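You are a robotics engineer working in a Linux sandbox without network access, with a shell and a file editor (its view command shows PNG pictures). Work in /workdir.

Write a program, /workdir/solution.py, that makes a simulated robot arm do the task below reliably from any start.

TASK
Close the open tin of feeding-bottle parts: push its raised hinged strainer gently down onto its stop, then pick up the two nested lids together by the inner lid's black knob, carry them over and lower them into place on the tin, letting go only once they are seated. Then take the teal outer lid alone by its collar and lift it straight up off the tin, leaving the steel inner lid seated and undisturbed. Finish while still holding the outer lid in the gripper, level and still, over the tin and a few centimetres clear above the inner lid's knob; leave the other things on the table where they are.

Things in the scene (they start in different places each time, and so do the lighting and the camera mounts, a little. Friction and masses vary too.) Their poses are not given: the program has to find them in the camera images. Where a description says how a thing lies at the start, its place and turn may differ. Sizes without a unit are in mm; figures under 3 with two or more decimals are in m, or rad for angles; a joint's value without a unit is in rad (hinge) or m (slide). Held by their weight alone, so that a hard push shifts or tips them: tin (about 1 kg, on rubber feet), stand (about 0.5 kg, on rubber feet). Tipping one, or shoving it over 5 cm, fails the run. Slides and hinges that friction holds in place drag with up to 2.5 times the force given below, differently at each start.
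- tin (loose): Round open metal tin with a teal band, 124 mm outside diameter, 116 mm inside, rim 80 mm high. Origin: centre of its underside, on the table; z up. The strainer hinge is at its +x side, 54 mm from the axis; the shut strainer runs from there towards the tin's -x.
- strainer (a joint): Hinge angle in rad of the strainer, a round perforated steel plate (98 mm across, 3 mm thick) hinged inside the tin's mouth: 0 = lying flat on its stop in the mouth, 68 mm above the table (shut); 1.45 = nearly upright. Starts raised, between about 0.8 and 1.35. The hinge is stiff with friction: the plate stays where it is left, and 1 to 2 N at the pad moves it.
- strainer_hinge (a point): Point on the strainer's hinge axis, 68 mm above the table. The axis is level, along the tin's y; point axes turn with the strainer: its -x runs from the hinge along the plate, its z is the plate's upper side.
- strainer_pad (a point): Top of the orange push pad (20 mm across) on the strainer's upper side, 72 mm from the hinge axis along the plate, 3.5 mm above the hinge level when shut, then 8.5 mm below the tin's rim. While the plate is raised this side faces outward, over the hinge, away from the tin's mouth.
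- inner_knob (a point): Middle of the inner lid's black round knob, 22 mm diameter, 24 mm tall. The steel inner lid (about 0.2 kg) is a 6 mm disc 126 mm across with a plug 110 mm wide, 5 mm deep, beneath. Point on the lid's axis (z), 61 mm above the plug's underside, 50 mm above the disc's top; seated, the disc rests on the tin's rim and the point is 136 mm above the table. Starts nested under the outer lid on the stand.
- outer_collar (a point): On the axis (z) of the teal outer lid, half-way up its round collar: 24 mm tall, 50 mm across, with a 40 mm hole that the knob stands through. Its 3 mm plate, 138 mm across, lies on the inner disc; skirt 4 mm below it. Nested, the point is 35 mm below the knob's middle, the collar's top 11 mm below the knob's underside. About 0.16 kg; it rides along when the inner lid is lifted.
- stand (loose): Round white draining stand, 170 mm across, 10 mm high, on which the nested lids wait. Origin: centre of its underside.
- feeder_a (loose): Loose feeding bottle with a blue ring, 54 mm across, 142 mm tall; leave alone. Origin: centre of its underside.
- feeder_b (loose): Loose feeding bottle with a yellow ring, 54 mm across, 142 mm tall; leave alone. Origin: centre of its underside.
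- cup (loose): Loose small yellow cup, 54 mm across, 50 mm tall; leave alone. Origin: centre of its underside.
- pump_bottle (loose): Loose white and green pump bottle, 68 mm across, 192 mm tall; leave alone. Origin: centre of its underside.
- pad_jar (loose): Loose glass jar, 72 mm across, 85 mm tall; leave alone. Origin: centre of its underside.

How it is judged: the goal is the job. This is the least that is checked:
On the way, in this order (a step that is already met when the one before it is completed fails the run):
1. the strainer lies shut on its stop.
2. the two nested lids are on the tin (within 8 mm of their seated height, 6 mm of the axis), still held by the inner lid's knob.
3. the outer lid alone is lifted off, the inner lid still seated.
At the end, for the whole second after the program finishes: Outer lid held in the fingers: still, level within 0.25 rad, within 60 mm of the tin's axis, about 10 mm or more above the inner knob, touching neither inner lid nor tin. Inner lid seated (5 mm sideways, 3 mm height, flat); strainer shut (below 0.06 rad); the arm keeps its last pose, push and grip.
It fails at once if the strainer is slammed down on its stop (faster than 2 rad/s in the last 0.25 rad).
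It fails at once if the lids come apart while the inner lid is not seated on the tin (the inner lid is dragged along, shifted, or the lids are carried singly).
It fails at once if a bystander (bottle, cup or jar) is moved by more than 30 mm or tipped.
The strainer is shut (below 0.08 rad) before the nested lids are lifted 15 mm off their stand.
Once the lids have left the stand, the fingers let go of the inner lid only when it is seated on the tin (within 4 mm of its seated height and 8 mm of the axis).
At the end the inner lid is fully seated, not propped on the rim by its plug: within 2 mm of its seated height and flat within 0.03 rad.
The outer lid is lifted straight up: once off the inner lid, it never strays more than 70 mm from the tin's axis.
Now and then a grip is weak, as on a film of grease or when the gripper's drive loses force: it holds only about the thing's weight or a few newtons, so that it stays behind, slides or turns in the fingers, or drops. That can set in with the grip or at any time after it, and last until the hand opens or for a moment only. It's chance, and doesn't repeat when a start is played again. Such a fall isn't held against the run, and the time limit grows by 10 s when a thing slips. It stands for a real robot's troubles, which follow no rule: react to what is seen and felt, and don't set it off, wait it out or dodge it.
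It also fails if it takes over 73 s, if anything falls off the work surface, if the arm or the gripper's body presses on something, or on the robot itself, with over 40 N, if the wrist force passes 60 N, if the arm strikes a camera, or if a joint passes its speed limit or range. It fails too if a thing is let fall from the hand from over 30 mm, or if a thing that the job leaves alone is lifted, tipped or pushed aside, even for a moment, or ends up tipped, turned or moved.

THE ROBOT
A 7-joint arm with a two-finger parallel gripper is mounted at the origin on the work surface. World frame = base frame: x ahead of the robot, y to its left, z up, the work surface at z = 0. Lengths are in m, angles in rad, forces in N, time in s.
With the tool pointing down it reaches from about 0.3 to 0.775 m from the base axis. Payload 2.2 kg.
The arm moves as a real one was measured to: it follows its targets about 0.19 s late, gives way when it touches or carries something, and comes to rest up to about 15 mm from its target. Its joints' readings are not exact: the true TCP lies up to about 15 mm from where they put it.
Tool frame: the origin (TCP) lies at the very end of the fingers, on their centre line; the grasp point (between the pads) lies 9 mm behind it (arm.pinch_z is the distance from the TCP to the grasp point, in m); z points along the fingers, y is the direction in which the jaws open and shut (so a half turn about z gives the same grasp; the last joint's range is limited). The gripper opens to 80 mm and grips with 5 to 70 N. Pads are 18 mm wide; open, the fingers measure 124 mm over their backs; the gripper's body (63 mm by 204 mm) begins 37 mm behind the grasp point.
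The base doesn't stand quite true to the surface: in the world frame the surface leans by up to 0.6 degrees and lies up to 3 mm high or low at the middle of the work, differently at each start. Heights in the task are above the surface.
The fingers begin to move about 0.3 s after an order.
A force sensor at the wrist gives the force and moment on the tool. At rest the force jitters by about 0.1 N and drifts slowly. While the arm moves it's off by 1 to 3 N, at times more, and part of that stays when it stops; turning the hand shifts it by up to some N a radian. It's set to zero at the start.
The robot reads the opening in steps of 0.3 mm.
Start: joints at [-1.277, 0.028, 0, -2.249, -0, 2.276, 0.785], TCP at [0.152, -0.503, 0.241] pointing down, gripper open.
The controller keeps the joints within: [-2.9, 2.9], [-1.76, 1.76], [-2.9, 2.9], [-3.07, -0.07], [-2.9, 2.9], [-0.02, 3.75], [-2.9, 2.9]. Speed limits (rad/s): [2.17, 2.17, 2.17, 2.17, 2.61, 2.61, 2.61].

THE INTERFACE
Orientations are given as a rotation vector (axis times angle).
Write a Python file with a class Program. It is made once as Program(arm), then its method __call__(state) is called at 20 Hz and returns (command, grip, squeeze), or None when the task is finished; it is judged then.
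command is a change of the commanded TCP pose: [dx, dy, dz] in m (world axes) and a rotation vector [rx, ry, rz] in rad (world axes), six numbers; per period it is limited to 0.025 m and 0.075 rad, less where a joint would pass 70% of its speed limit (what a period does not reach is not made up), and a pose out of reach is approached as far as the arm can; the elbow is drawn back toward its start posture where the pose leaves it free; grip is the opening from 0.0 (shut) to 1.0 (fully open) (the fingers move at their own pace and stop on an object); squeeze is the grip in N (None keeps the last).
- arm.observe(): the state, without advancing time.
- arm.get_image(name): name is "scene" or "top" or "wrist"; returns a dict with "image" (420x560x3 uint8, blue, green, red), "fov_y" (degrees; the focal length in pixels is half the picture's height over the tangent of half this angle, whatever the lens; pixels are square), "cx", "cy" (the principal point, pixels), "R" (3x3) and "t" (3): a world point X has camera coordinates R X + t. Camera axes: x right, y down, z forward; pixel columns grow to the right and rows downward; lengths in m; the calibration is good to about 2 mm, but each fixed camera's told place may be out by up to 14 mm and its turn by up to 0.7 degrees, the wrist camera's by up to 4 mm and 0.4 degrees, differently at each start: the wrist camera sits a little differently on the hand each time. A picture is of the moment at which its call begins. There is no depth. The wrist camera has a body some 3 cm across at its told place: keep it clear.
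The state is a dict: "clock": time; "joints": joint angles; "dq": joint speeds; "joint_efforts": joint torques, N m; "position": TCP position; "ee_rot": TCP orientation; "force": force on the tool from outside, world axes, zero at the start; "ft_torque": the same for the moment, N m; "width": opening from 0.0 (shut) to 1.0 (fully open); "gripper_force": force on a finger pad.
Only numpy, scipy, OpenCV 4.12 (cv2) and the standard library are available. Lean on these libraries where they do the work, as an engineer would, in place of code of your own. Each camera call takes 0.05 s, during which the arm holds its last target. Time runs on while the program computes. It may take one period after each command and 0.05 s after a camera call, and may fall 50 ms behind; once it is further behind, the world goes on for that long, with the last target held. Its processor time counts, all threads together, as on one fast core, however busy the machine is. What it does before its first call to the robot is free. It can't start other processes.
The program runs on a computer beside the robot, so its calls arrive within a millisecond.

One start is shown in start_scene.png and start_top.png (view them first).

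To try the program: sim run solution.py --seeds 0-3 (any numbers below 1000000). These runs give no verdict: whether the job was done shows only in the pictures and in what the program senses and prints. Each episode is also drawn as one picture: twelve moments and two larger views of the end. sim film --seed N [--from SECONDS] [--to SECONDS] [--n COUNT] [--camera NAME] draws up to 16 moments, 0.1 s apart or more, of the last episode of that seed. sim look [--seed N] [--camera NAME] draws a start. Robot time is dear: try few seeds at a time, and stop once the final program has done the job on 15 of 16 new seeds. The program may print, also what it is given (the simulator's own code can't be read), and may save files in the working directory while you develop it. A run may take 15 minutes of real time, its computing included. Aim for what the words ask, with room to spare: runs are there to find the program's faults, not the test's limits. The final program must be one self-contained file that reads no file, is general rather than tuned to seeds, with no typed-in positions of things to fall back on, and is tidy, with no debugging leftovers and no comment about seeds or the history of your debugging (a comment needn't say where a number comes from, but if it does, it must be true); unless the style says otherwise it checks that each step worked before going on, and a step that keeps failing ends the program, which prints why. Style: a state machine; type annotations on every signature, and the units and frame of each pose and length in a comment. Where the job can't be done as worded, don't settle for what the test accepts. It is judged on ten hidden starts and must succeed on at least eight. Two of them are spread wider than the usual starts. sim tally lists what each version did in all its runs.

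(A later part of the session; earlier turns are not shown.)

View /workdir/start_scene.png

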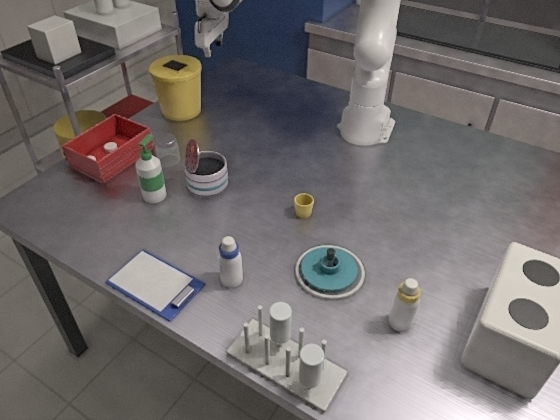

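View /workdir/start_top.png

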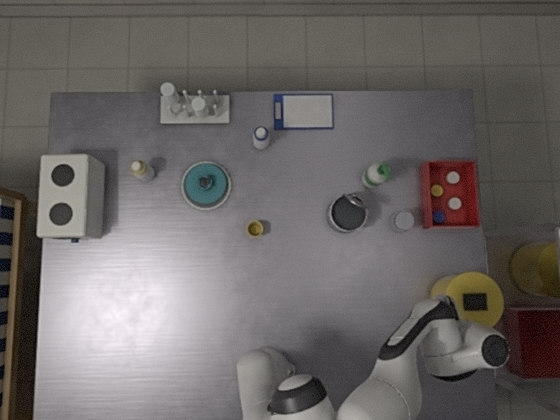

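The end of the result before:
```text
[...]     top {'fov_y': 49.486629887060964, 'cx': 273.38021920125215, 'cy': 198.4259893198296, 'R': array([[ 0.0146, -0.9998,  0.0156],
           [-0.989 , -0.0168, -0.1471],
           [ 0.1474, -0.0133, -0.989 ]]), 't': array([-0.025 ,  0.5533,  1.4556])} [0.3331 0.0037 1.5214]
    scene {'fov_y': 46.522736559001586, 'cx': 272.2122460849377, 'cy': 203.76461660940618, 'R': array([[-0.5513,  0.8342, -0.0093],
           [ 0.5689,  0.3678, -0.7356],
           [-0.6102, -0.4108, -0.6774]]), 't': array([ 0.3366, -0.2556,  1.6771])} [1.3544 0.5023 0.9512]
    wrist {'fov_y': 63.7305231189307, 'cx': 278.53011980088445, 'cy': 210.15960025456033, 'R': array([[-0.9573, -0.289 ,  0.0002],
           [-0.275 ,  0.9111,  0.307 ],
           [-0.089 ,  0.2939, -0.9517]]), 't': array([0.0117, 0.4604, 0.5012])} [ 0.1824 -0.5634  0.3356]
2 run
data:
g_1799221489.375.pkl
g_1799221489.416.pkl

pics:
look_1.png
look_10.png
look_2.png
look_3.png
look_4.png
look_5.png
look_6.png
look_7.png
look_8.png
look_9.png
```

```bash
cd /workdir; cat > dev/v0.py <<'E'
import cv2,numpy as np,pickle,glob
rows=[]
for f in sorted(glob.glob('data/g_*.pkl')):
    d=pickle.load(open(f,'rb'))
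    a=cv2.resize(d['top']['image'][80:280,110:450],None,fx=2.7,fy=2.7,interpolation=cv2.INTER_CUBIC)
    b=cv2.resize(d['scene']['image'][130:330,110:450],None,fx=2.7,fy=2.7,interpolation=cv2.INTER_CUBIC)
    rows.append(np.hstack([a,b]))
cv2.imwrite('m.png',np.vstack(rows))
E
python3 dev/v0.py
```

View /workdir/m.png

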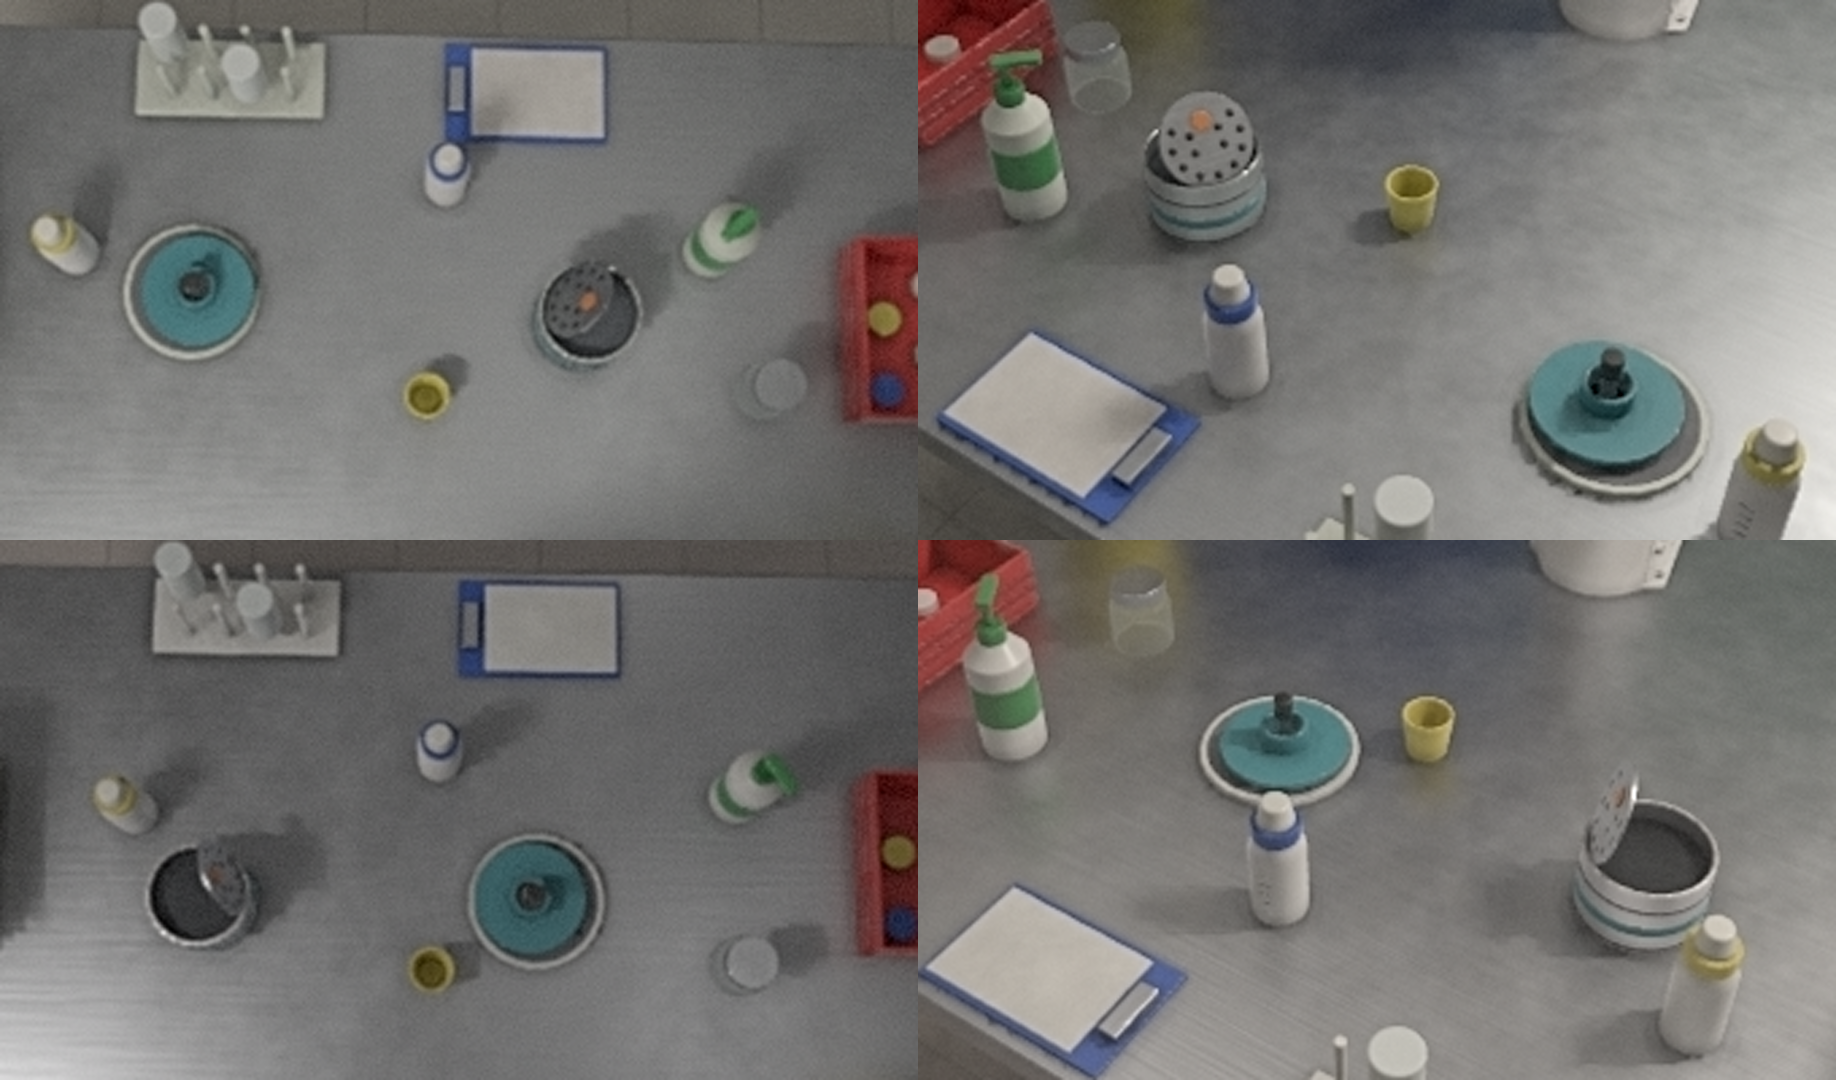

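```bash
cd /workdir; cat > dev/ex1.py <<'E'
import pickle,time,os,numpy as np,cv2
from scipy.spatial.transform import Rotation as Rot
def proj(c,X):
    f=210/np.tan(np.radians(c['fov_y'])/2);P=X@np.array(c['R']).T+c['t']
    return P[...,:2]/P[...,2:]*f+[c['cx'],c['cy']]
def rect(c,z):
    g=np.stack(np.meshgrid(np.arange(.2,.85,.003),np.arange(-.55,.55,.003),[z],indexing='ij'),-1)[:,:,0]
    return cv2.remap(c['image'],proj(c,g).astype(np.float32),None,cv2.INTER_LINEAR),g
def find(c):
    im,g=rect(c,.024);h=cv2.cvtColor(im,cv2.COLOR_BGR2HSV);m=cv2.inRange(h,(80,80,30),(100,255,255))
    lid=np.median(g[m>0],0)
    im,g=rect(c,.08);L=np.log(im.max(2).astype(np.float32)+10)
    s=[]
    for a in np.linspace(0,6.283,24,endpoint=False):
        sh=lambda r:cv2.warpAffine(L,np.array([[1,0,-r*np.cos(a)],[0,1,-r*np.sin(a)]]),L.shape[::-1],borderMode=cv2.BORDER_REPLICATE)
        s.append(np.clip(sh(20)-sh(17),-.3,.6))
    s=np.mean(s,0);s[np.linalg.norm(g[...,:2]-lid[:2],axis=-1)<.12]=0
    i=np.unravel_index(s.argmax(),s.shape);print('tin',g[i],s.max(),'lid',lid)
    return g[i],lid
def down(y): return Rot.from_euler('z',y)*Rot.from_euler('x',np.pi)
class Program:
    def __init__(s,arm): s.arm=arm;s.g=s.run();s.log=[];s.pics=[];s.grip=1.
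    def __call__(s,st):
        s.st=st
        try:c=next(s.g)
        except StopIteration:
            pickle.dump((s.log,s.pics),open(f'/workdir/data/e_{s.tag}.pkl','wb'));return None
        s.log.append((st,s.p.copy(),s.R.as_rotvec()))
        return c,s.grip,20
    def go(s,p,y,T,w=1.):
        p0,R0=s.p.copy(),s.R;dr=(down(y)*R0.inv()).as_rotvec();n=int(T*20)
        for i in range(1,n+1):
            u=i/n;u=u*u*(3-2*u)
            pn=p0+(np.array(p)-p0)*u;Rn=Rot.from_rotvec(dr*u)*R0
            c=np.r_[pn-s.p,(Rn*s.R.inv()).as_rotvec()];s.p,s.R=pn,Rn
            yield c
        for i in range(int(w*20)): yield np.zeros(6)
        print(round(s.st['clock'],2),'err',np.round((s.st['position']-s.p)*1e3,1),np.round((Rot.from_rotvec(s.st['ee_rot'])*s.R.inv()).as_rotvec(),4),'F',np.round(s.st['force'],1),np.round(s.st['joints'],2))
        s.pics.append((s.arm.get_image('wrist'),s.st))
    def run(s):
        s.p=s.st['position'].copy();s.R=Rot.from_rotvec(s.st['ee_rot'])
        top=s.arm.get_image('top');s.pics+=[(top,s.st),(s.arm.get_image('scene'),s.st)]
        tin,lid=find(top);s.tag=f'{tin[0]:.3f}_{tin[1]:.3f}'
        yield from s.go([.2,-.48,.33],-1.2,.8,0)
        yield from s.go([tin[0],tin[1],.33],0,2.5)
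        yield from s.go([tin[0],tin[1],.22],0,1)
        yield from s.go([tin[0],tin[1],.22],-1.2,1.5)
        yield from s.go([tin[0],tin[1],.22],1.2,2.5)
        s.grip=0.
        yield from s.go([tin[0]-.06,tin[1],.22],0,1.5)
        yield from s.go([tin[0],tin[1]+.08,.22],0,1)
        yield from s.go([tin[0],tin[1]-.08,.22],0,1)
        s.grip=1.
        yield from s.go([lid[0],lid[1],.22],0,2)
        yield from s.go([lid[0],lid[1],.16],0,1)
E
sim run dev/ex1.py --seeds 0-1; ls data
```

```text
seed 0: ran (25.7 s)
  peaks (forces smoothed over 0.04 s; joint_speed as a share of its limit): {'wrist_N': 1.17, 'joint_speed': 0.54}
  printed:
    tin [0.515 0.272 0.08 ] 0.43649578 lid [ 0.518 -0.127  0.024]
    0.9 err [ -5.4  -6.9 -16.1] [-0.0115 -0.0015  0.0034] F [-0.1  0.   0.5] [-1.23 -0.07  0.04 -2.17  0.    2.11  0.79]
    4.45 err [ 2.2 -1.  -3.4] [ 0.0091 -0.0121  0.0034] F [-1.5 -0.5 -0.2] [ 0.04  0.1   0.46 -1.93 -0.05  2.04  1.3 ]
    6.5 err [ 1.1 -2.4 -1.7] [-0.0072  0.0159  0.0084] F [-1.4 -0.4  0. ] [ 0.27  0.23  0.22 -2.04 -0.06  2.25  1.3 ]
    9.05 err [ 2.  -3.8 -4. ] [-0.0172  0.013   0.0181] F [-0.3 -0.1  0. ] [ 0.46  0.23  0.03 -2.04 -0.02  2.25  2.46]
    12.6 err [ 1.  -0.4 -2.9] [-0.0038  0.0155 -0.0139] F [-1.  -2.   0.1] [ 0.36  0.23  0.12 -2.04 -0.03  2.26  0.1 ]
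    15.15 err [ 6.2 -1.8 -2.2] [-0.0208  0.0116  0.0183] F [-1.7 -0.7 -0.2] [ 0.51  0.1   0.02 -2.22 -0.02  2.3   1.31]
    17.2 err [ 2.1 -4.5 -0.6] [ 0.0029 -0.0179  0.0158] F [-1.4 -0.7 -0.1] [ 0.57  0.32  0.02 -1.91 -0.02  2.25  1.38]
    19.25 err [ 5.  -0.9 -1.9] [-0.0241  0.0117 -0.0044] F [-1.4 -0.5  0.1] [ 0.42  0.15 -0.06 -2.15 -0.01  2.28  1.15]
    22.3 err [-4.4  0.5  1.2] [-0.011   0.0104 -0.0031] F [-1.5 -0.2 -0.1] [-0.06  0.07 -0.18 -2.25 -0.    2.31  0.55]
    24.35 err [-0.  -0.5  1.4] [-0.0102  0.0171 -0.0043] F [-1.2 -0.7 -0. ] [-0.15  0.19 -0.09 -2.26  0.01  2.44  0.55]
seed 1: ran (25.7 s)
  peaks (forces smoothed over 0.04 s; joint_speed as a share of its limit): {'wrist_N': 1.21, 'joint_speed': 0.54}
  printed:
    tin [ 0.563 -0.19   0.08 ] 0.51130086 lid [0.587 0.284 0.024]
    0.9 err [ -5.3  -6.9 -16.1] [-0.0114 -0.0015  0.0034] F [0.5 0.6 0.9] [-1.23 -0.07  0.04 -2.17 -0.    2.11  0.79]
    4.45 err [ 0.3  1.  -1.4] [-0.0042 -0.0184 -0.0122] F [ 0.   1.3 -0.1] [-0.54  0.12  0.23 -1.89 -0.03  2.03  0.49]
    6.5 err [ 0.4  0.9 -0.1] [ 0.0081  0.0129 -0.0117] F [0.1 1.1 0.2] [-0.43  0.26  0.11 -2.   -0.03  2.24  0.49]
    9.05 err [-0.7 -2.1 -0.8] [-0.0058  0.0188  0.0194] F [0.  0.3 0.1] [-0.3   0.26 -0.03 -2.   -0.    2.24  1.64]
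    12.6 err [0.9 0.9 0.3] [ 0.007   0.0108 -0.0126] F [-0.5  1.6  0.4] [-0.44  0.26  0.12 -2.   -0.04  2.24 -0.7 ]
    15.15 err [ 3.5 -4.1 -1.9] [-0.0064  0.0218  0.0198] F [ 0.2  1.2 -0.3] [-0.35  0.12 -0.01 -2.19 -0.02  2.29  0.41]
    17.2 err [-2.3 -1.   0.2] [-0.0058 -0.0069  0.0161] F [0.3 1.1 0.1] [-0.24  0.18  0.05 -2.11 -0.02  2.3   0.59]
    19.25 err [-0.8 -0.3 -0.1] [-0.0248 -0.0093 -0.0037] F [0.5 0.7 0.4] [-0.4   0.32 -0.05 -1.91 -0.    2.25  0.35]
    22.3 err [ 0.5 -2.7 -0.8] [ 0.0041 -0.0158  0.0079] F [0.4 1.3 0.2] [ 0.31  0.4   0.15 -1.79 -0.08  2.2   1.27]
    24.35 err [ 0.9 -3.3  0.9] [-0.0176  0.0086 -0.0019] F [0.4 1.2 0.5] [ 0.39  0.5   0.07 -1.79 -0.06  2.27  1.27]
seed 0 drawn, picture: /workdir/pics/film_4_0.png
seed 1 drawn, picture: /workdir/pics/film_4_1.png
2 run
e_0.515_0.272.pkl
e_0.563_-0.190.pkl
g_1799221489.375.pkl
g_1799221489.416.pkl
```

```bash
cd /workdir; cat > dev/v1.py <<'E'
import cv2,numpy as np,pickle,glob,sys
for k,f in enumerate(sorted(glob.glob('data/e_*.pkl'))):
    log,pics=pickle.load(open(f,'rb'))
    ims=[p[0]['image'] for p in pics[3:]]
    cv2.imwrite(f'm{k}.png',np.vstack([np.hstack(ims[i:i+3]) for i in (0,3,6)]))
E
python3 dev/v1.py; python3 -c "import matplotlib; print(matplotlib.__version__)"
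```

View /workdir/m0.png

View /workdir/m1.png

```text
Traceback (most recent call last):
  File "<string>", line 1, in <module>
    import matplotlib; print(matplotlib.__version__)
    ^^^^^^^^^^^^^^^^^
ModuleNotFoundError: No module named 'matplotlib'
```

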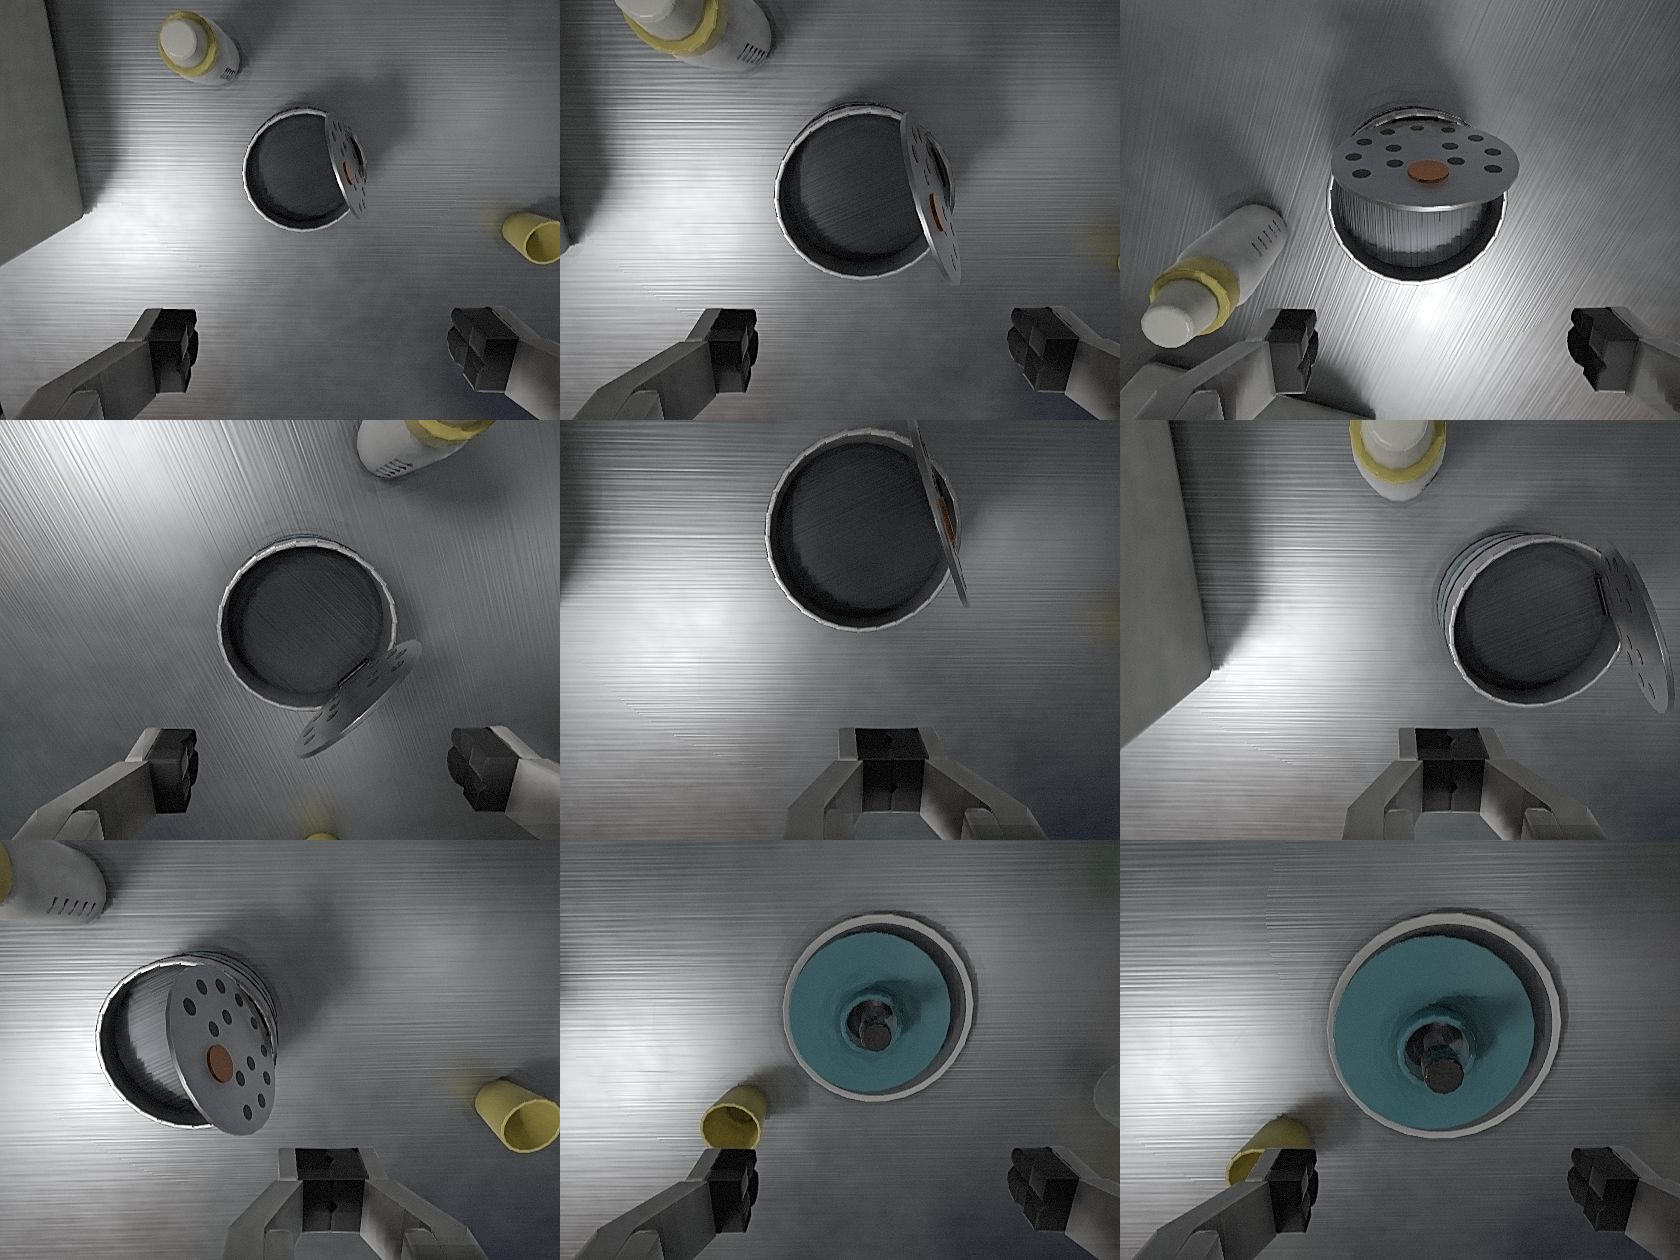

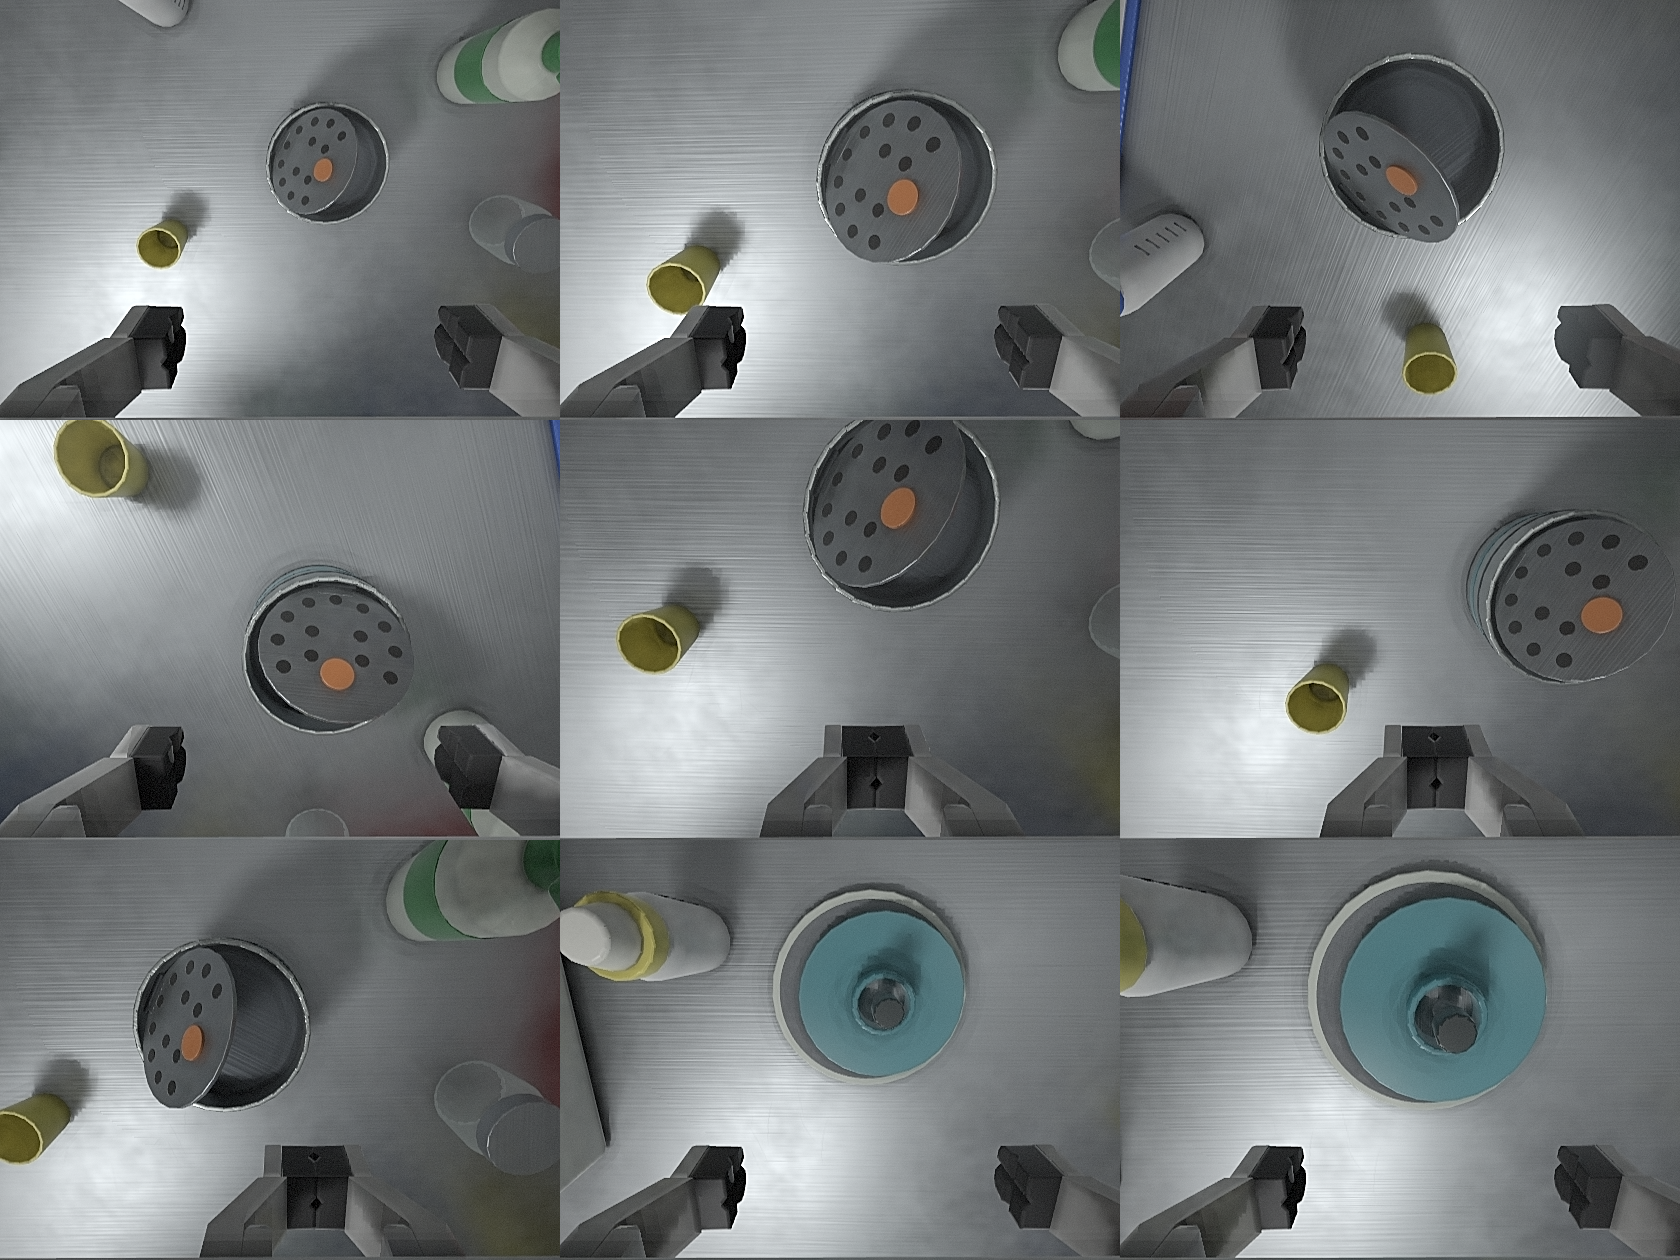

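```bash
cd /workdir; cat > dev/v2.py <<'E'
import cv2,numpy as np,pickle,glob,sys
from scipy.spatial.transform import Rotation as Rot
np.set_printoptions(precision=1,suppress=True,linewidth=200)
rows=[]
for k,f in enumerate(sorted(glob.glob('data/e_*.pkl'))):
    log,pics=pickle.load(open(f,'rb'))
    c,st=pics[7];R=Rot.from_rotvec(st['ee_rot']).as_matrix()
    for c,st in pics[3:8]:
        R=Rot.from_rotvec(st['ee_rot']).as_matrix()
        print('cam in tool',R.T@(-c['R'].T@c['t']-st['position'])*1e3, Rot.from_matrix(R.T@c['R'].T).as_rotvec()*1e3)
    z=lambda im:cv2.resize(im,None,fx=4,fy=4,interpolation=cv2.INTER_CUBIC)
    g=lambda im:(255*(im/255.)**.6).astype(np.uint8)
    rows.append(np.hstack([z(g(pics[7][0]['image'][280:420,250:400])),z(g(pics[11][0]['image'][130:270,250:400])),z(g(pics[4][0]['image'][150:290,200:350]))]))
    if k==0:
        for st,p,r in log[88:135]+log[440:]:
            print(round(st['clock'],2),p*1e3,(st['position']-p)*1e3,(Rot.from_rotvec(st['ee_rot'])*Rot.from_rotvec(r).inv()).as_rotvec()*1e3,st['force'],st['dq']*1e2)
        print([(round(st['clock'],2),round(st['width']*80,1),round(st['gripper_force'],1)) for st,p,r in log[246:280]])
cv2.imwrite('m.png',np.vstack(rows))
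E
python3 dev/v2.py
```

View /workdir/m.png

```text
cam in tool [ 66.9 -11.4 -93.5] [-246.4 -246.2 1557.3]
cam in tool [ 66.9 -11.4 -93.5] [-246.4 -246.2 1557.3]
cam in tool [ 66.9 -11.4 -93.5] [-246.4 -246.2 1557.3]
cam in tool [ 66.9 -11.4 -93.5] [-246.4 -246.2 1557.3]
cam in tool [ 66.9 -11.4 -93.5] [-246.4 -246.2 1557.3]
4.6 [515.  272.  323.3] [ 2.5 -1.1  3.1] [  7.1 -12.9   3.1] [-1.4 -0.5 -0. ] [ 11.7  -0.3 -11.4   0.2  -0.1   0.1   0. ]
4.65 [515.  272.  318.6] [ 2.5 -1.1  7.7] [  6.5 -13.    3.1] [-1.5 -0.5 -0.1] [ 11.8   0.  -12.1  -0.1   0.2   0.1   0. ]
4.7 [515.  272.  312.8] [ 2.6 -1.1 13.3] [  5.9 -13.    2.9] [-1.7 -0.5  0.1] [ 12.7  -0.3 -13.5   0.2   0.    0.1   0. ]
4.75 [515.  272.  306.2] [ 2.6 -1.2 19.6] [  5.1 -12.8   2.7] [-1.6 -0.9  0.5] [ 13.6   1.5 -13.9   0.    0.1  -0.1  -0.3]
4.8 [515. 272. 299.] [ 2.6 -1.3 25.9] [  4.2 -11.5   2.6] [-1.5 -0.6  0.4] [ 14.2   3.5 -14.6  -1.   -0.2   0.1  -0.2]
4.85 [515.  272.  291.3] [ 2.3 -1.5 31.7] [ 2.7 -8.2  2.6] [-1.3 -1.   0.6] [ 14.3   5.5 -14.7  -3.7  -0.2   0.2  -0. ]
4.9 [515.  272.  283.2] [ 1.5 -1.9 36.4] [ 0.4 -2.7  2.6] [-1.4 -0.8  0.8] [ 14.4   8.1 -14.7  -7.6   0.1   3.3  -0.1]
4.95 [515. 272. 275.] [ 1.  -2.2 40.1] [-0.8  2.   2.7] [-1.4 -0.5  0.7] [ 14.4  10.7 -15.1 -12.6   0.1  16.2   0.1]
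5.0 [515.  272.  266.8] [ 0.8 -2.2 42.4] [-0.5  4.8  2.8] [-1.3 -0.9  0.8] [ 14.9  13.2 -15.2 -17.   -0.1  26.5  -0.2]
5.05 [515.  272.  258.7] [ 0.7 -2.  43.4] [0.8 6.8 2.9] [-1.6 -0.8  0.5] [ 14.4  15.4 -14.9 -19.7   0.2  32.9   0. ]
5.1 [515. 272. 251.] [ 0.7 -1.8 43.2] [2.6 8.8 3. ] [-2.2 -0.5 -0.2] [ 13.9  17.8 -15.1 -21.2   0.2  36.5  -0.1]
5.15 [515.  272.  243.8] [ 0.6 -1.6 41.9] [ 4.6 10.8  3. ] [-2.7 -1.  -0.5] [ 14.   19.3 -15.1 -21.7  -0.2  38.7  -0.2]
5.2 [515.  272.  237.2] [ 0.5 -1.5 39.6] [ 6.2 12.7  3.3] [-1.5 -1.3 -0.6] [ 13.5  20.1 -14.9 -21.   -2.2  38.9   0.1]
5.25 [515.  272.  231.4] [ 0.5 -1.5 36.5] [ 7.3 14.4  3.9] [-1.6 -1.8  0.1] [ 13.6  20.9 -15.1 -19.8  -3.7  38.   -0.2]
5.3 [515.  272.  226.7] [ 0.4 -1.5 32.7] [ 7.9 15.8  4.8] [-1.  -0.7 -0.7] [ 13.3  20.2 -14.8 -17.7  -4.2  35.6  -0.1]
5.35 [515.  272.  223.1] [ 0.3 -1.6 28.2] [ 8.2 17.1  5.8] [-1.4 -0.4  0.4] [ 13.4  20.  -14.4 -15.5  -4.2  33.2   0.4]
5.4 [515.  272.  220.8] [ 0.3 -1.7 23. ] [ 8.3 18.3  6.5] [-1.9 -0.2 -1.2] [ 12.9  18.5 -14.  -13.5  -3.8  29.6   1. ]
5.45 [515. 272. 220.] [ 0.2 -1.7 17.2] [ 8.2 19.5  7. ] [-1.7 -0.7 -0.3] [ 12.8  17.  -13.6 -10.9  -3.3  25.5   0.8]
5.5 [515. 272. 220.] [ 0.1 -1.7 11.5] [ 8.1 20.5  7.3] [-1.9 -1.  -0.8] [ 12.   14.8 -13.2  -8.1  -2.   20.7   0.6]
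5.55 [515. 272. 220.] [ 0.  -1.7  6.9] [ 7.9 21.6  7.5] [-1.5 -0.5 -0. ] [ 12.   11.8 -12.3  -5.7  -1.1  14.9  -0.1]
5.6 [515. 272. 220.] [-0.  -1.7  3.5] [ 7.6 22.8  7.6] [-1.8 -0.7 -0.6] [ 11.4   8.5 -11.7  -2.6  -0.1   9.6   0.1]
5.65 [515. 272. 220.] [-0.  -1.6  1.3] [ 7.  23.6  7.6] [-1.9 -0.5 -0.4] [ 11.2   5.  -11.   -0.5   0.1   4.5   0.2]
5.7 [515. 272. 220.] [ 0.1 -1.6  0.3] [ 6.2 23.7  7.7] [-1.6 -0.6 -0.4] [ 10.4   1.7 -10.5  -0.1   0.1   2.    0.2]
5.75 [515. 272. 220.] [ 0.1 -1.6  0. ] [ 5.3 23.2  7.8] [-1.4 -0.9  0. ] [ 10.   -0.6 -10.2   0.4   0.1   1.1  -0.1]
5.8 [515. 272. 220.] [ 0.3 -1.5 -0.1] [ 4.6 22.3  7.9] [-1.4 -0.6 -0.3] [ 9.7  0.1 -9.5  0.1  0.1  0.6  0. ]
5.85 [515. 272. 220.] [ 0.3 -1.5 -0.2] [ 3.8 21.7  8.1] [-1.4 -0.7 -0.1] [ 9.5  0.4 -9.5  0.1 -0.   1.2  0. ]
5.9 [515. 272. 220.] [ 0.4 -1.5 -0.3] [ 2.9 21.2  8.3] [-1.4 -0.7  0.2] [ 9.2 -0.1 -9.5 -0.3  0.   0.8 -0.2]
5.95 [515. 272. 220.] [ 0.4 -1.5 -0.5] [ 2.  20.6  8.4] [-1.2 -0.7 -0. ] [ 9.5  0.  -9.3 -0.   0.1  0.2  0.1]
6.0 [515. 272. 220.] [ 0.5 -1.6 -0.6] [ 1.1 20.1  8.5] [-1.1 -0.5  0.2] [ 8.9  0.2 -9.4  0.   0.2  0.6 -0.1]
6.05 [515. 272. 220.] [ 0.6 -1.6 -0.7] [ 0.2 19.7  8.5] [-1.5 -0.7  0.1] [ 9.1  0.  -9.1 -0.2  0.3  0.7  0. ]
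6.1 [515. 272. 220.] [ 0.6 -1.7 -0.8] [-0.7 19.2  8.5] [-1.4 -0.3  0.1] [ 8.7  0.  -9.1 -0.  -0.2  0.5 -0. ]
6.15 [515. 272. 220.] [ 0.7 -1.8 -1. ] [-1.5 18.8  8.5] [-1.3 -0.6 -0.1] [ 8.4 -0.  -8.7  0.1  0.1  0.1 -0.1]
6.2 [515. 272. 220.] [ 0.8 -1.9 -1.1] [-2.4 18.4  8.5] [-1.4 -0.5  0. ] [ 8.2  0.4 -8.6  0.2 -0.1  0.3  0.1]
6.25 [515. 272. 220.] [ 0.8 -2.  -1.2] [-3.3 18.   8.4] [-1.5 -0.6 -0. ] [ 8.3  0.  -8.4  0.2 -0.3  0.6 -0.1]
6.3 [515. 272. 220.] [ 0.9 -2.1 -1.3] [-4.1 17.5  8.4] [-1.6 -0.7 -0.1] [ 8.1  0.2 -8.4 -0.2  0.2  0.3 -0.1]
6.35 [515. 272. 220.] [ 1.  -2.1 -1.4] [-4.9 17.1  8.4] [-1.4 -0.4  0.1] [ 8.  -0.2 -8.3 -0.  -0.1  0.5  0. ]
6.4 [515. 272. 220.] [ 1.  -2.2 -1.5] [-5.7 16.7  8.4] [-1.5 -0.7 -0.1] [ 7.9 -0.2 -7.8 -0.1 -0.   0.3 -0. ]
6.45 [515. 272. 220.] [ 1.1 -2.3 -1.6] [-6.5 16.3  8.4] [-1.5 -0.5 -0. ] [ 7.6 -0.  -7.7  0.1  0.   0.3 -0.1]
6.5 [515. 272. 220.] [ 1.1 -2.4 -1.7] [-7.2 16.  12.3] [-1.4 -0.4  0. ] [ 7.5 -0.1 -7.6 -0.1  0.   0.3 -0.1]
6.6 [515. 272. 220.] [ 1.3 -2.5 -1.9] [-8.6 15.3 23.8] [-1.4 -0.7  0.1] [ 6.7 -0.1 -6.8  0.  -0.2  0.3 -0.2]
6.65 [515. 272. 220.] [ 1.3 -2.5 -1.9] [-9.1 15.1 42.1] [-1.5 -0.6 -0.1] [ 5.5 -0.1 -5.5  0.2  0.   0.4 -0.1]
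6.7 [515. 272. 220.] [ 1.3 -2.6 -2. ] [-9.5 14.9 66.8] [-1.4 -0.4  0.1] [ 5.9  0.2 -6.  -0.   0.3  0.1  1.2]
6.75 [515. 272. 220.] [ 1.4 -2.8 -2.1] [-9.9 14.7 94.7] [-1.4 -0.4  0.3] [ 6.4  0.  -7.1 -0.1  0.1 -0.   9.4]
6.8 [515. 272. 220.] [ 1.6 -3.  -2.2] [-10.5  14.5 122.8] [-1.7 -0.5  0.1] [ 7.5  0.1 -8.8  0.  -0.3  0.3 20.4]
6.85 [515. 272. 220.] [ 1.8 -3.3 -2.3] [-11.2  14.2 150.1] [-1.1 -0.6  0.3] [ 8.7  0.  -9.5 -0.1 -0.2  0.4 32. ]
6.9 [515. 272. 220.] [ 1.9 -3.6 -2.4] [-12.1  14.  175.9] [-1.8 -0.7  0.9] [  9.7   0.2 -10.3   0.1  -0.1   0.5  43.5]
6.95 [515. 272. 220.] [ 2.1 -3.8 -2.5] [-13.1  13.7 199.9] [-1.7 -0.5  0.4] [ 11.1   0.1 -11.5  -0.    0.1   0.4  54.2]
22.55 [ 518.  -127.   210.6] [-4.4  0.6 10.4] [-10.   10.6  -3.1] [-1.5 -0.5 -0.2] [-4.4  1.3  4.7  0.  -0.1 -0.2  0.1]
22.6 [ 518. -127.  207.] [-4.4  0.7 13.5] [-9.8 11.3 -3.1] [-1.8 -0.3  0.3] [-5.1  2.5  5.3 -0.  -0.1  1.   0. ]
22.65 [ 518.  -127.   203.1] [-4.3  0.6 16.7] [-9.8 11.7 -3. ] [-1.7 -0.6  0.4] [-5.   5.   5.2  0.3 -0.   4.4  0. ]
22.7 [ 518.  -127.   198.9] [-4.   0.5 19.5] [-10.1  11.6  -3. ] [-1.5 -0.3  0.4] [-5.3  7.5  5.4 -0.1  0.1  8.3  0.2]
22.75 [ 518.  -127.   194.5] [-3.5  0.4 22. ] [-10.7  11.4  -2.9] [-1.5 -0.3  0.4] [-5.3 10.2  5.1 -0.  -0.1 11.1 -0.2]
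22.8 [ 518. -127.  190.] [-2.9  0.1 24. ] [-11.4  11.2  -2.8] [-1.5 -0.2  0.2] [-5.5 13.1  5.3 -0.  -0.3 13.5 -0.2]
22.85 [ 518.  -127.   185.5] [-2.2 -0.1 25.3] [-12.2  11.2  -2.7] [-1.1 -0.2  0.3] [-5.4 14.9  5.4 -0.7 -0.2 16.4 -0.1]
22.9 [ 518.  -127.   181.1] [-1.6 -0.3 26. ] [-13.1  11.3  -2.6] [-1.4 -0.2  0.4] [-5.2 16.8  5.4 -2.   0.1 18.5  0.1]
22.95 [ 518.  -127.   176.9] [-1.1 -0.5 26. ] [-14.   11.5  -2.5] [-1.8 -0.3  0.3] [-5.2 17.7  5.4 -3.5  0.6 20.4 -0.1]
23.0 [ 518. -127.  173.] [-0.8 -0.6 25.3] [-14.6  11.9  -2.5] [-1.9 -0.8  0.3] [-5.1 18.5  5.7 -4.1  1.2 21.4  0.2]
23.05 [ 518.  -127.   169.4] [-0.6 -0.7 24. ] [-14.9  12.4  -2.7] [-2.1 -0.9  0.7] [-5.2 18.3  5.5 -4.4  1.6 21.6  0.1]
23.1 [ 518.  -127.   166.2] [-0.5 -0.7 22.3] [-15.2  13.   -3. ] [-1.8 -0.1  0.1] [-5.  18.2  5.1 -4.6  1.5 21.2  0.2]
23.15 [ 518.  -127.   163.6] [-0.4 -0.7 20.2] [-15.3  13.7  -3.2] [-1.5 -0.2 -0.2] [-5.1 17.6  5.4 -4.   1.7 20.4 -0.3]
23.2 [ 518.  -127.   161.7] [-0.4 -0.7 17.7] [-15.4  14.3  -3.4] [-2.3 -0.2 -0. ] [-5.1 16.7  5.2 -3.5  1.4 18.8 -0.5]
23.25 [ 518.  -127.   160.4] [-0.4 -0.7 14.8] [-15.4  15.   -3.5] [-1.6 -0.5  0. ] [-4.5 15.5  5.  -2.9  1.5 16.8 -0.5]
23.3 [ 518. -127.  160.] [-0.4 -0.7 11.5] [-15.4  15.6  -3.5] [-1.4 -0.4  0.1] [-4.9 13.8  4.6 -2.   1.3 14.6 -0.4]
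23.35 [ 518. -127.  160.] [-0.4 -0.7  8.3] [-15.4  16.3  -3.5] [-1.3 -0.3 -0.3] [-4.4 11.9  4.5 -0.8  0.6 11.8 -0.3]
23.4 [ 518. -127.  160.] [-0.3 -0.8  5.7] [-15.4  16.9  -3.6] [-1.5 -0.6 -0.2] [-4.4  9.8  4.2 -0.3  0.3  8.6  0.2]
23.45 [ 518. -127.  160.] [-0.3 -0.8  3.8] [-15.3  17.6  -3.6] [-1.7 -0.5 -0.2] [-4.2  7.   4.  -0.3 -0.1  5.9 -0.2]
23.5 [ 518. -127.  160.] [-0.2 -0.9  2.5] [-15.1  18.2  -3.6] [-1.4 -0.2 -0.4] [-3.9  4.   3.9  0.1  0.   3.2  0.2]
23.55 [ 518. -127.  160.] [-0.3 -0.9  1.8] [-14.9  18.5  -3.6] [-1.4 -0.4  0. ] [-3.9  1.6  3.7 -0.2 -0.1  1.4  0.1]
23.6 [ 518. -127.  160.] [-0.3 -0.9  1.6] [-14.5  18.5  -3.7] [-1.3 -0.5 -0. ] [-3.8  0.3  3.9 -0.1  0.3  0.1 -0. ]
23.65 [ 518. -127.  160.] [-0.2 -0.9  1.6] [-14.2  18.3  -3.8] [-1.5 -0.9  0.1] [-3.6  0.2  3.5 -0.   0.2  0.7  0. ]
23.7 [ 518. -127.  160.] [-0.2 -0.9  1.5] [-13.9  18.1  -3.9] [-1.4 -0.7  0.4] [-3.7 -0.1  3.5 -0.2  0.1  0.3  0.2]
23.75 [ 518. -127.  160.] [-0.2 -0.8  1.5] [-13.6  18.   -3.9] [-1.8 -0.6  0. ] [-3.6  0.1  3.4 -0.  -0.1  0.3  0.2]
23.8 [ 518. -127.  160.] [-0.1 -0.8  1.5] [-13.3  17.8  -4. ] [-1.4 -0.7  0.2] [-3.4  0.2  3.4 -0.2  0.   0.2 -0. ]
23.85 [ 518. -127.  160.] [-0.1 -0.8  1.5] [-13.   17.7  -4. ] [-1.4 -0.6 -0. ] [-3.5  0.2  3.4 -0.4 -0.2  0.3  0.1]
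23.9 [ 518. -127.  160.] [-0.1 -0.7  1.5] [-12.7  17.7  -4. ] [-1.4 -0.6  0.1] [-3.3  0.3  3.4 -0.   0.2  0.3 -0. ]
23.95 [ 518. -127.  160.] [-0.1 -0.7  1.5] [-12.4  17.6  -4.1] [-1.3 -0.7  0. ] [-3.2 -0.   3.5  0.2  0.   0.2  0.2]
24.0 [ 518. -127.  160.] [-0.1 -0.7  1.5] [-12.1  17.5  -4.1] [-1.7 -0.8 -0. ] [-3.   0.1  3.1  0.  -0.   0.   0.1]
24.05 [ 518. -127.  160.] [-0.1 -0.6  1.5] [-11.8  17.4  -4.1] [-1.3 -0.6 -0.2] [-3.4 -0.1  2.9  0.1 -0.1 -0.   0.1]
24.1 [ 518. -127.  160.] [-0.1 -0.6  1.4] [-11.5  17.4  -4.1] [-1.4 -0.7 -0.1] [-2.7 -0.2  3.1 -0.1 -0.1  0.3  0.1]
24.15 [ 518. -127.  160.] [-0.1 -0.6  1.4] [-11.2  17.3  -4.2] [-1.4 -0.7  0.2] [-3.  -0.2  3.   0.1  0.1  0.1 -0.2]
24.2 [ 518. -127.  160.] [-0.1 -0.5  1.4] [-11.   17.2  -4.2] [-1.3 -0.7  0. ] [-3.2 -0.   2.9 -0.1 -0.1  0.1 -0. ]
24.25 [ 518. -127.  160.] [-0.1 -0.5  1.4] [-10.7  17.2  -4.2] [-1.3 -0.6  0.1] [-2.8 -0.1  2.8 -0.3  0.2  0.3 -0.1]
24.3 [ 518. -127.  160.] [-0.1 -0.5  1.4] [-10.4  17.1  -4.3] [-1.3 -0.8  0. ] [-3.   0.1  2.9 -0.1  0.3  0.  -0.2]
[(12.6, 80.0, 0.0), (12.7, 80.0, 0.0), (12.75, 80.0, 0.0), (12.8, 80.0, 0.0), (12.85, 80.0, 0.0), (12.9, 80.0, 0.0), (12.95, 80.0, 0.0), (13.0, 77.9, 0.0), (13.05, 73.9, 0.0), (13.1, 69.1, 0.0), (13.15, 64.4, 0.0), (13.2, 59.3, 0.0), (13.25, 54.6, 0.0), (13.3, 49.5, 0.0), (13.35, 44.5, 0.0), (13.4, 39.7, 0.0), (13.45, 34.7, 0.0), (13.5, 29.7, 0.0), (13.55, 24.6, 0.0), (13.6, 19.6, 0.0), (13.65, 14.8, 0.0), (13.7, 9.8, 0.0), (13.75, 4.8, 0.0), (13.8, 1.8, 0.0), (13.85, 0.5, 0.0), (13.9, 0.5, 0.0), (13.95, 0.5, 0.0), (14.0, 0.5, 0.0), (14.05, 0.5, 0.0), (14.1, 0.5, 0.0), (14.15, 0.5, 0.0), (14.2, 0.5, 0.0), (14.25, 0.5, 0.0), (14.3, 0.5, 0.0)]
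cam in tool [ 66.9 -11.4 -93.5] [-246.4 -246.2 1557.3]
cam in tool [ 66.9 -11.4 -93.5] [-246.4 -246.2 1557.3]
cam in tool [ 66.9 -11.4 -93.5] [-246.4 -246.2 1557.3]
cam in tool [ 66.9 -11.4 -93.5] [-246.4 -246.2 1557.3]
cam in tool [ 66.9 -11.4 -93.5] [-246.4 -246.2 1557.3]
```

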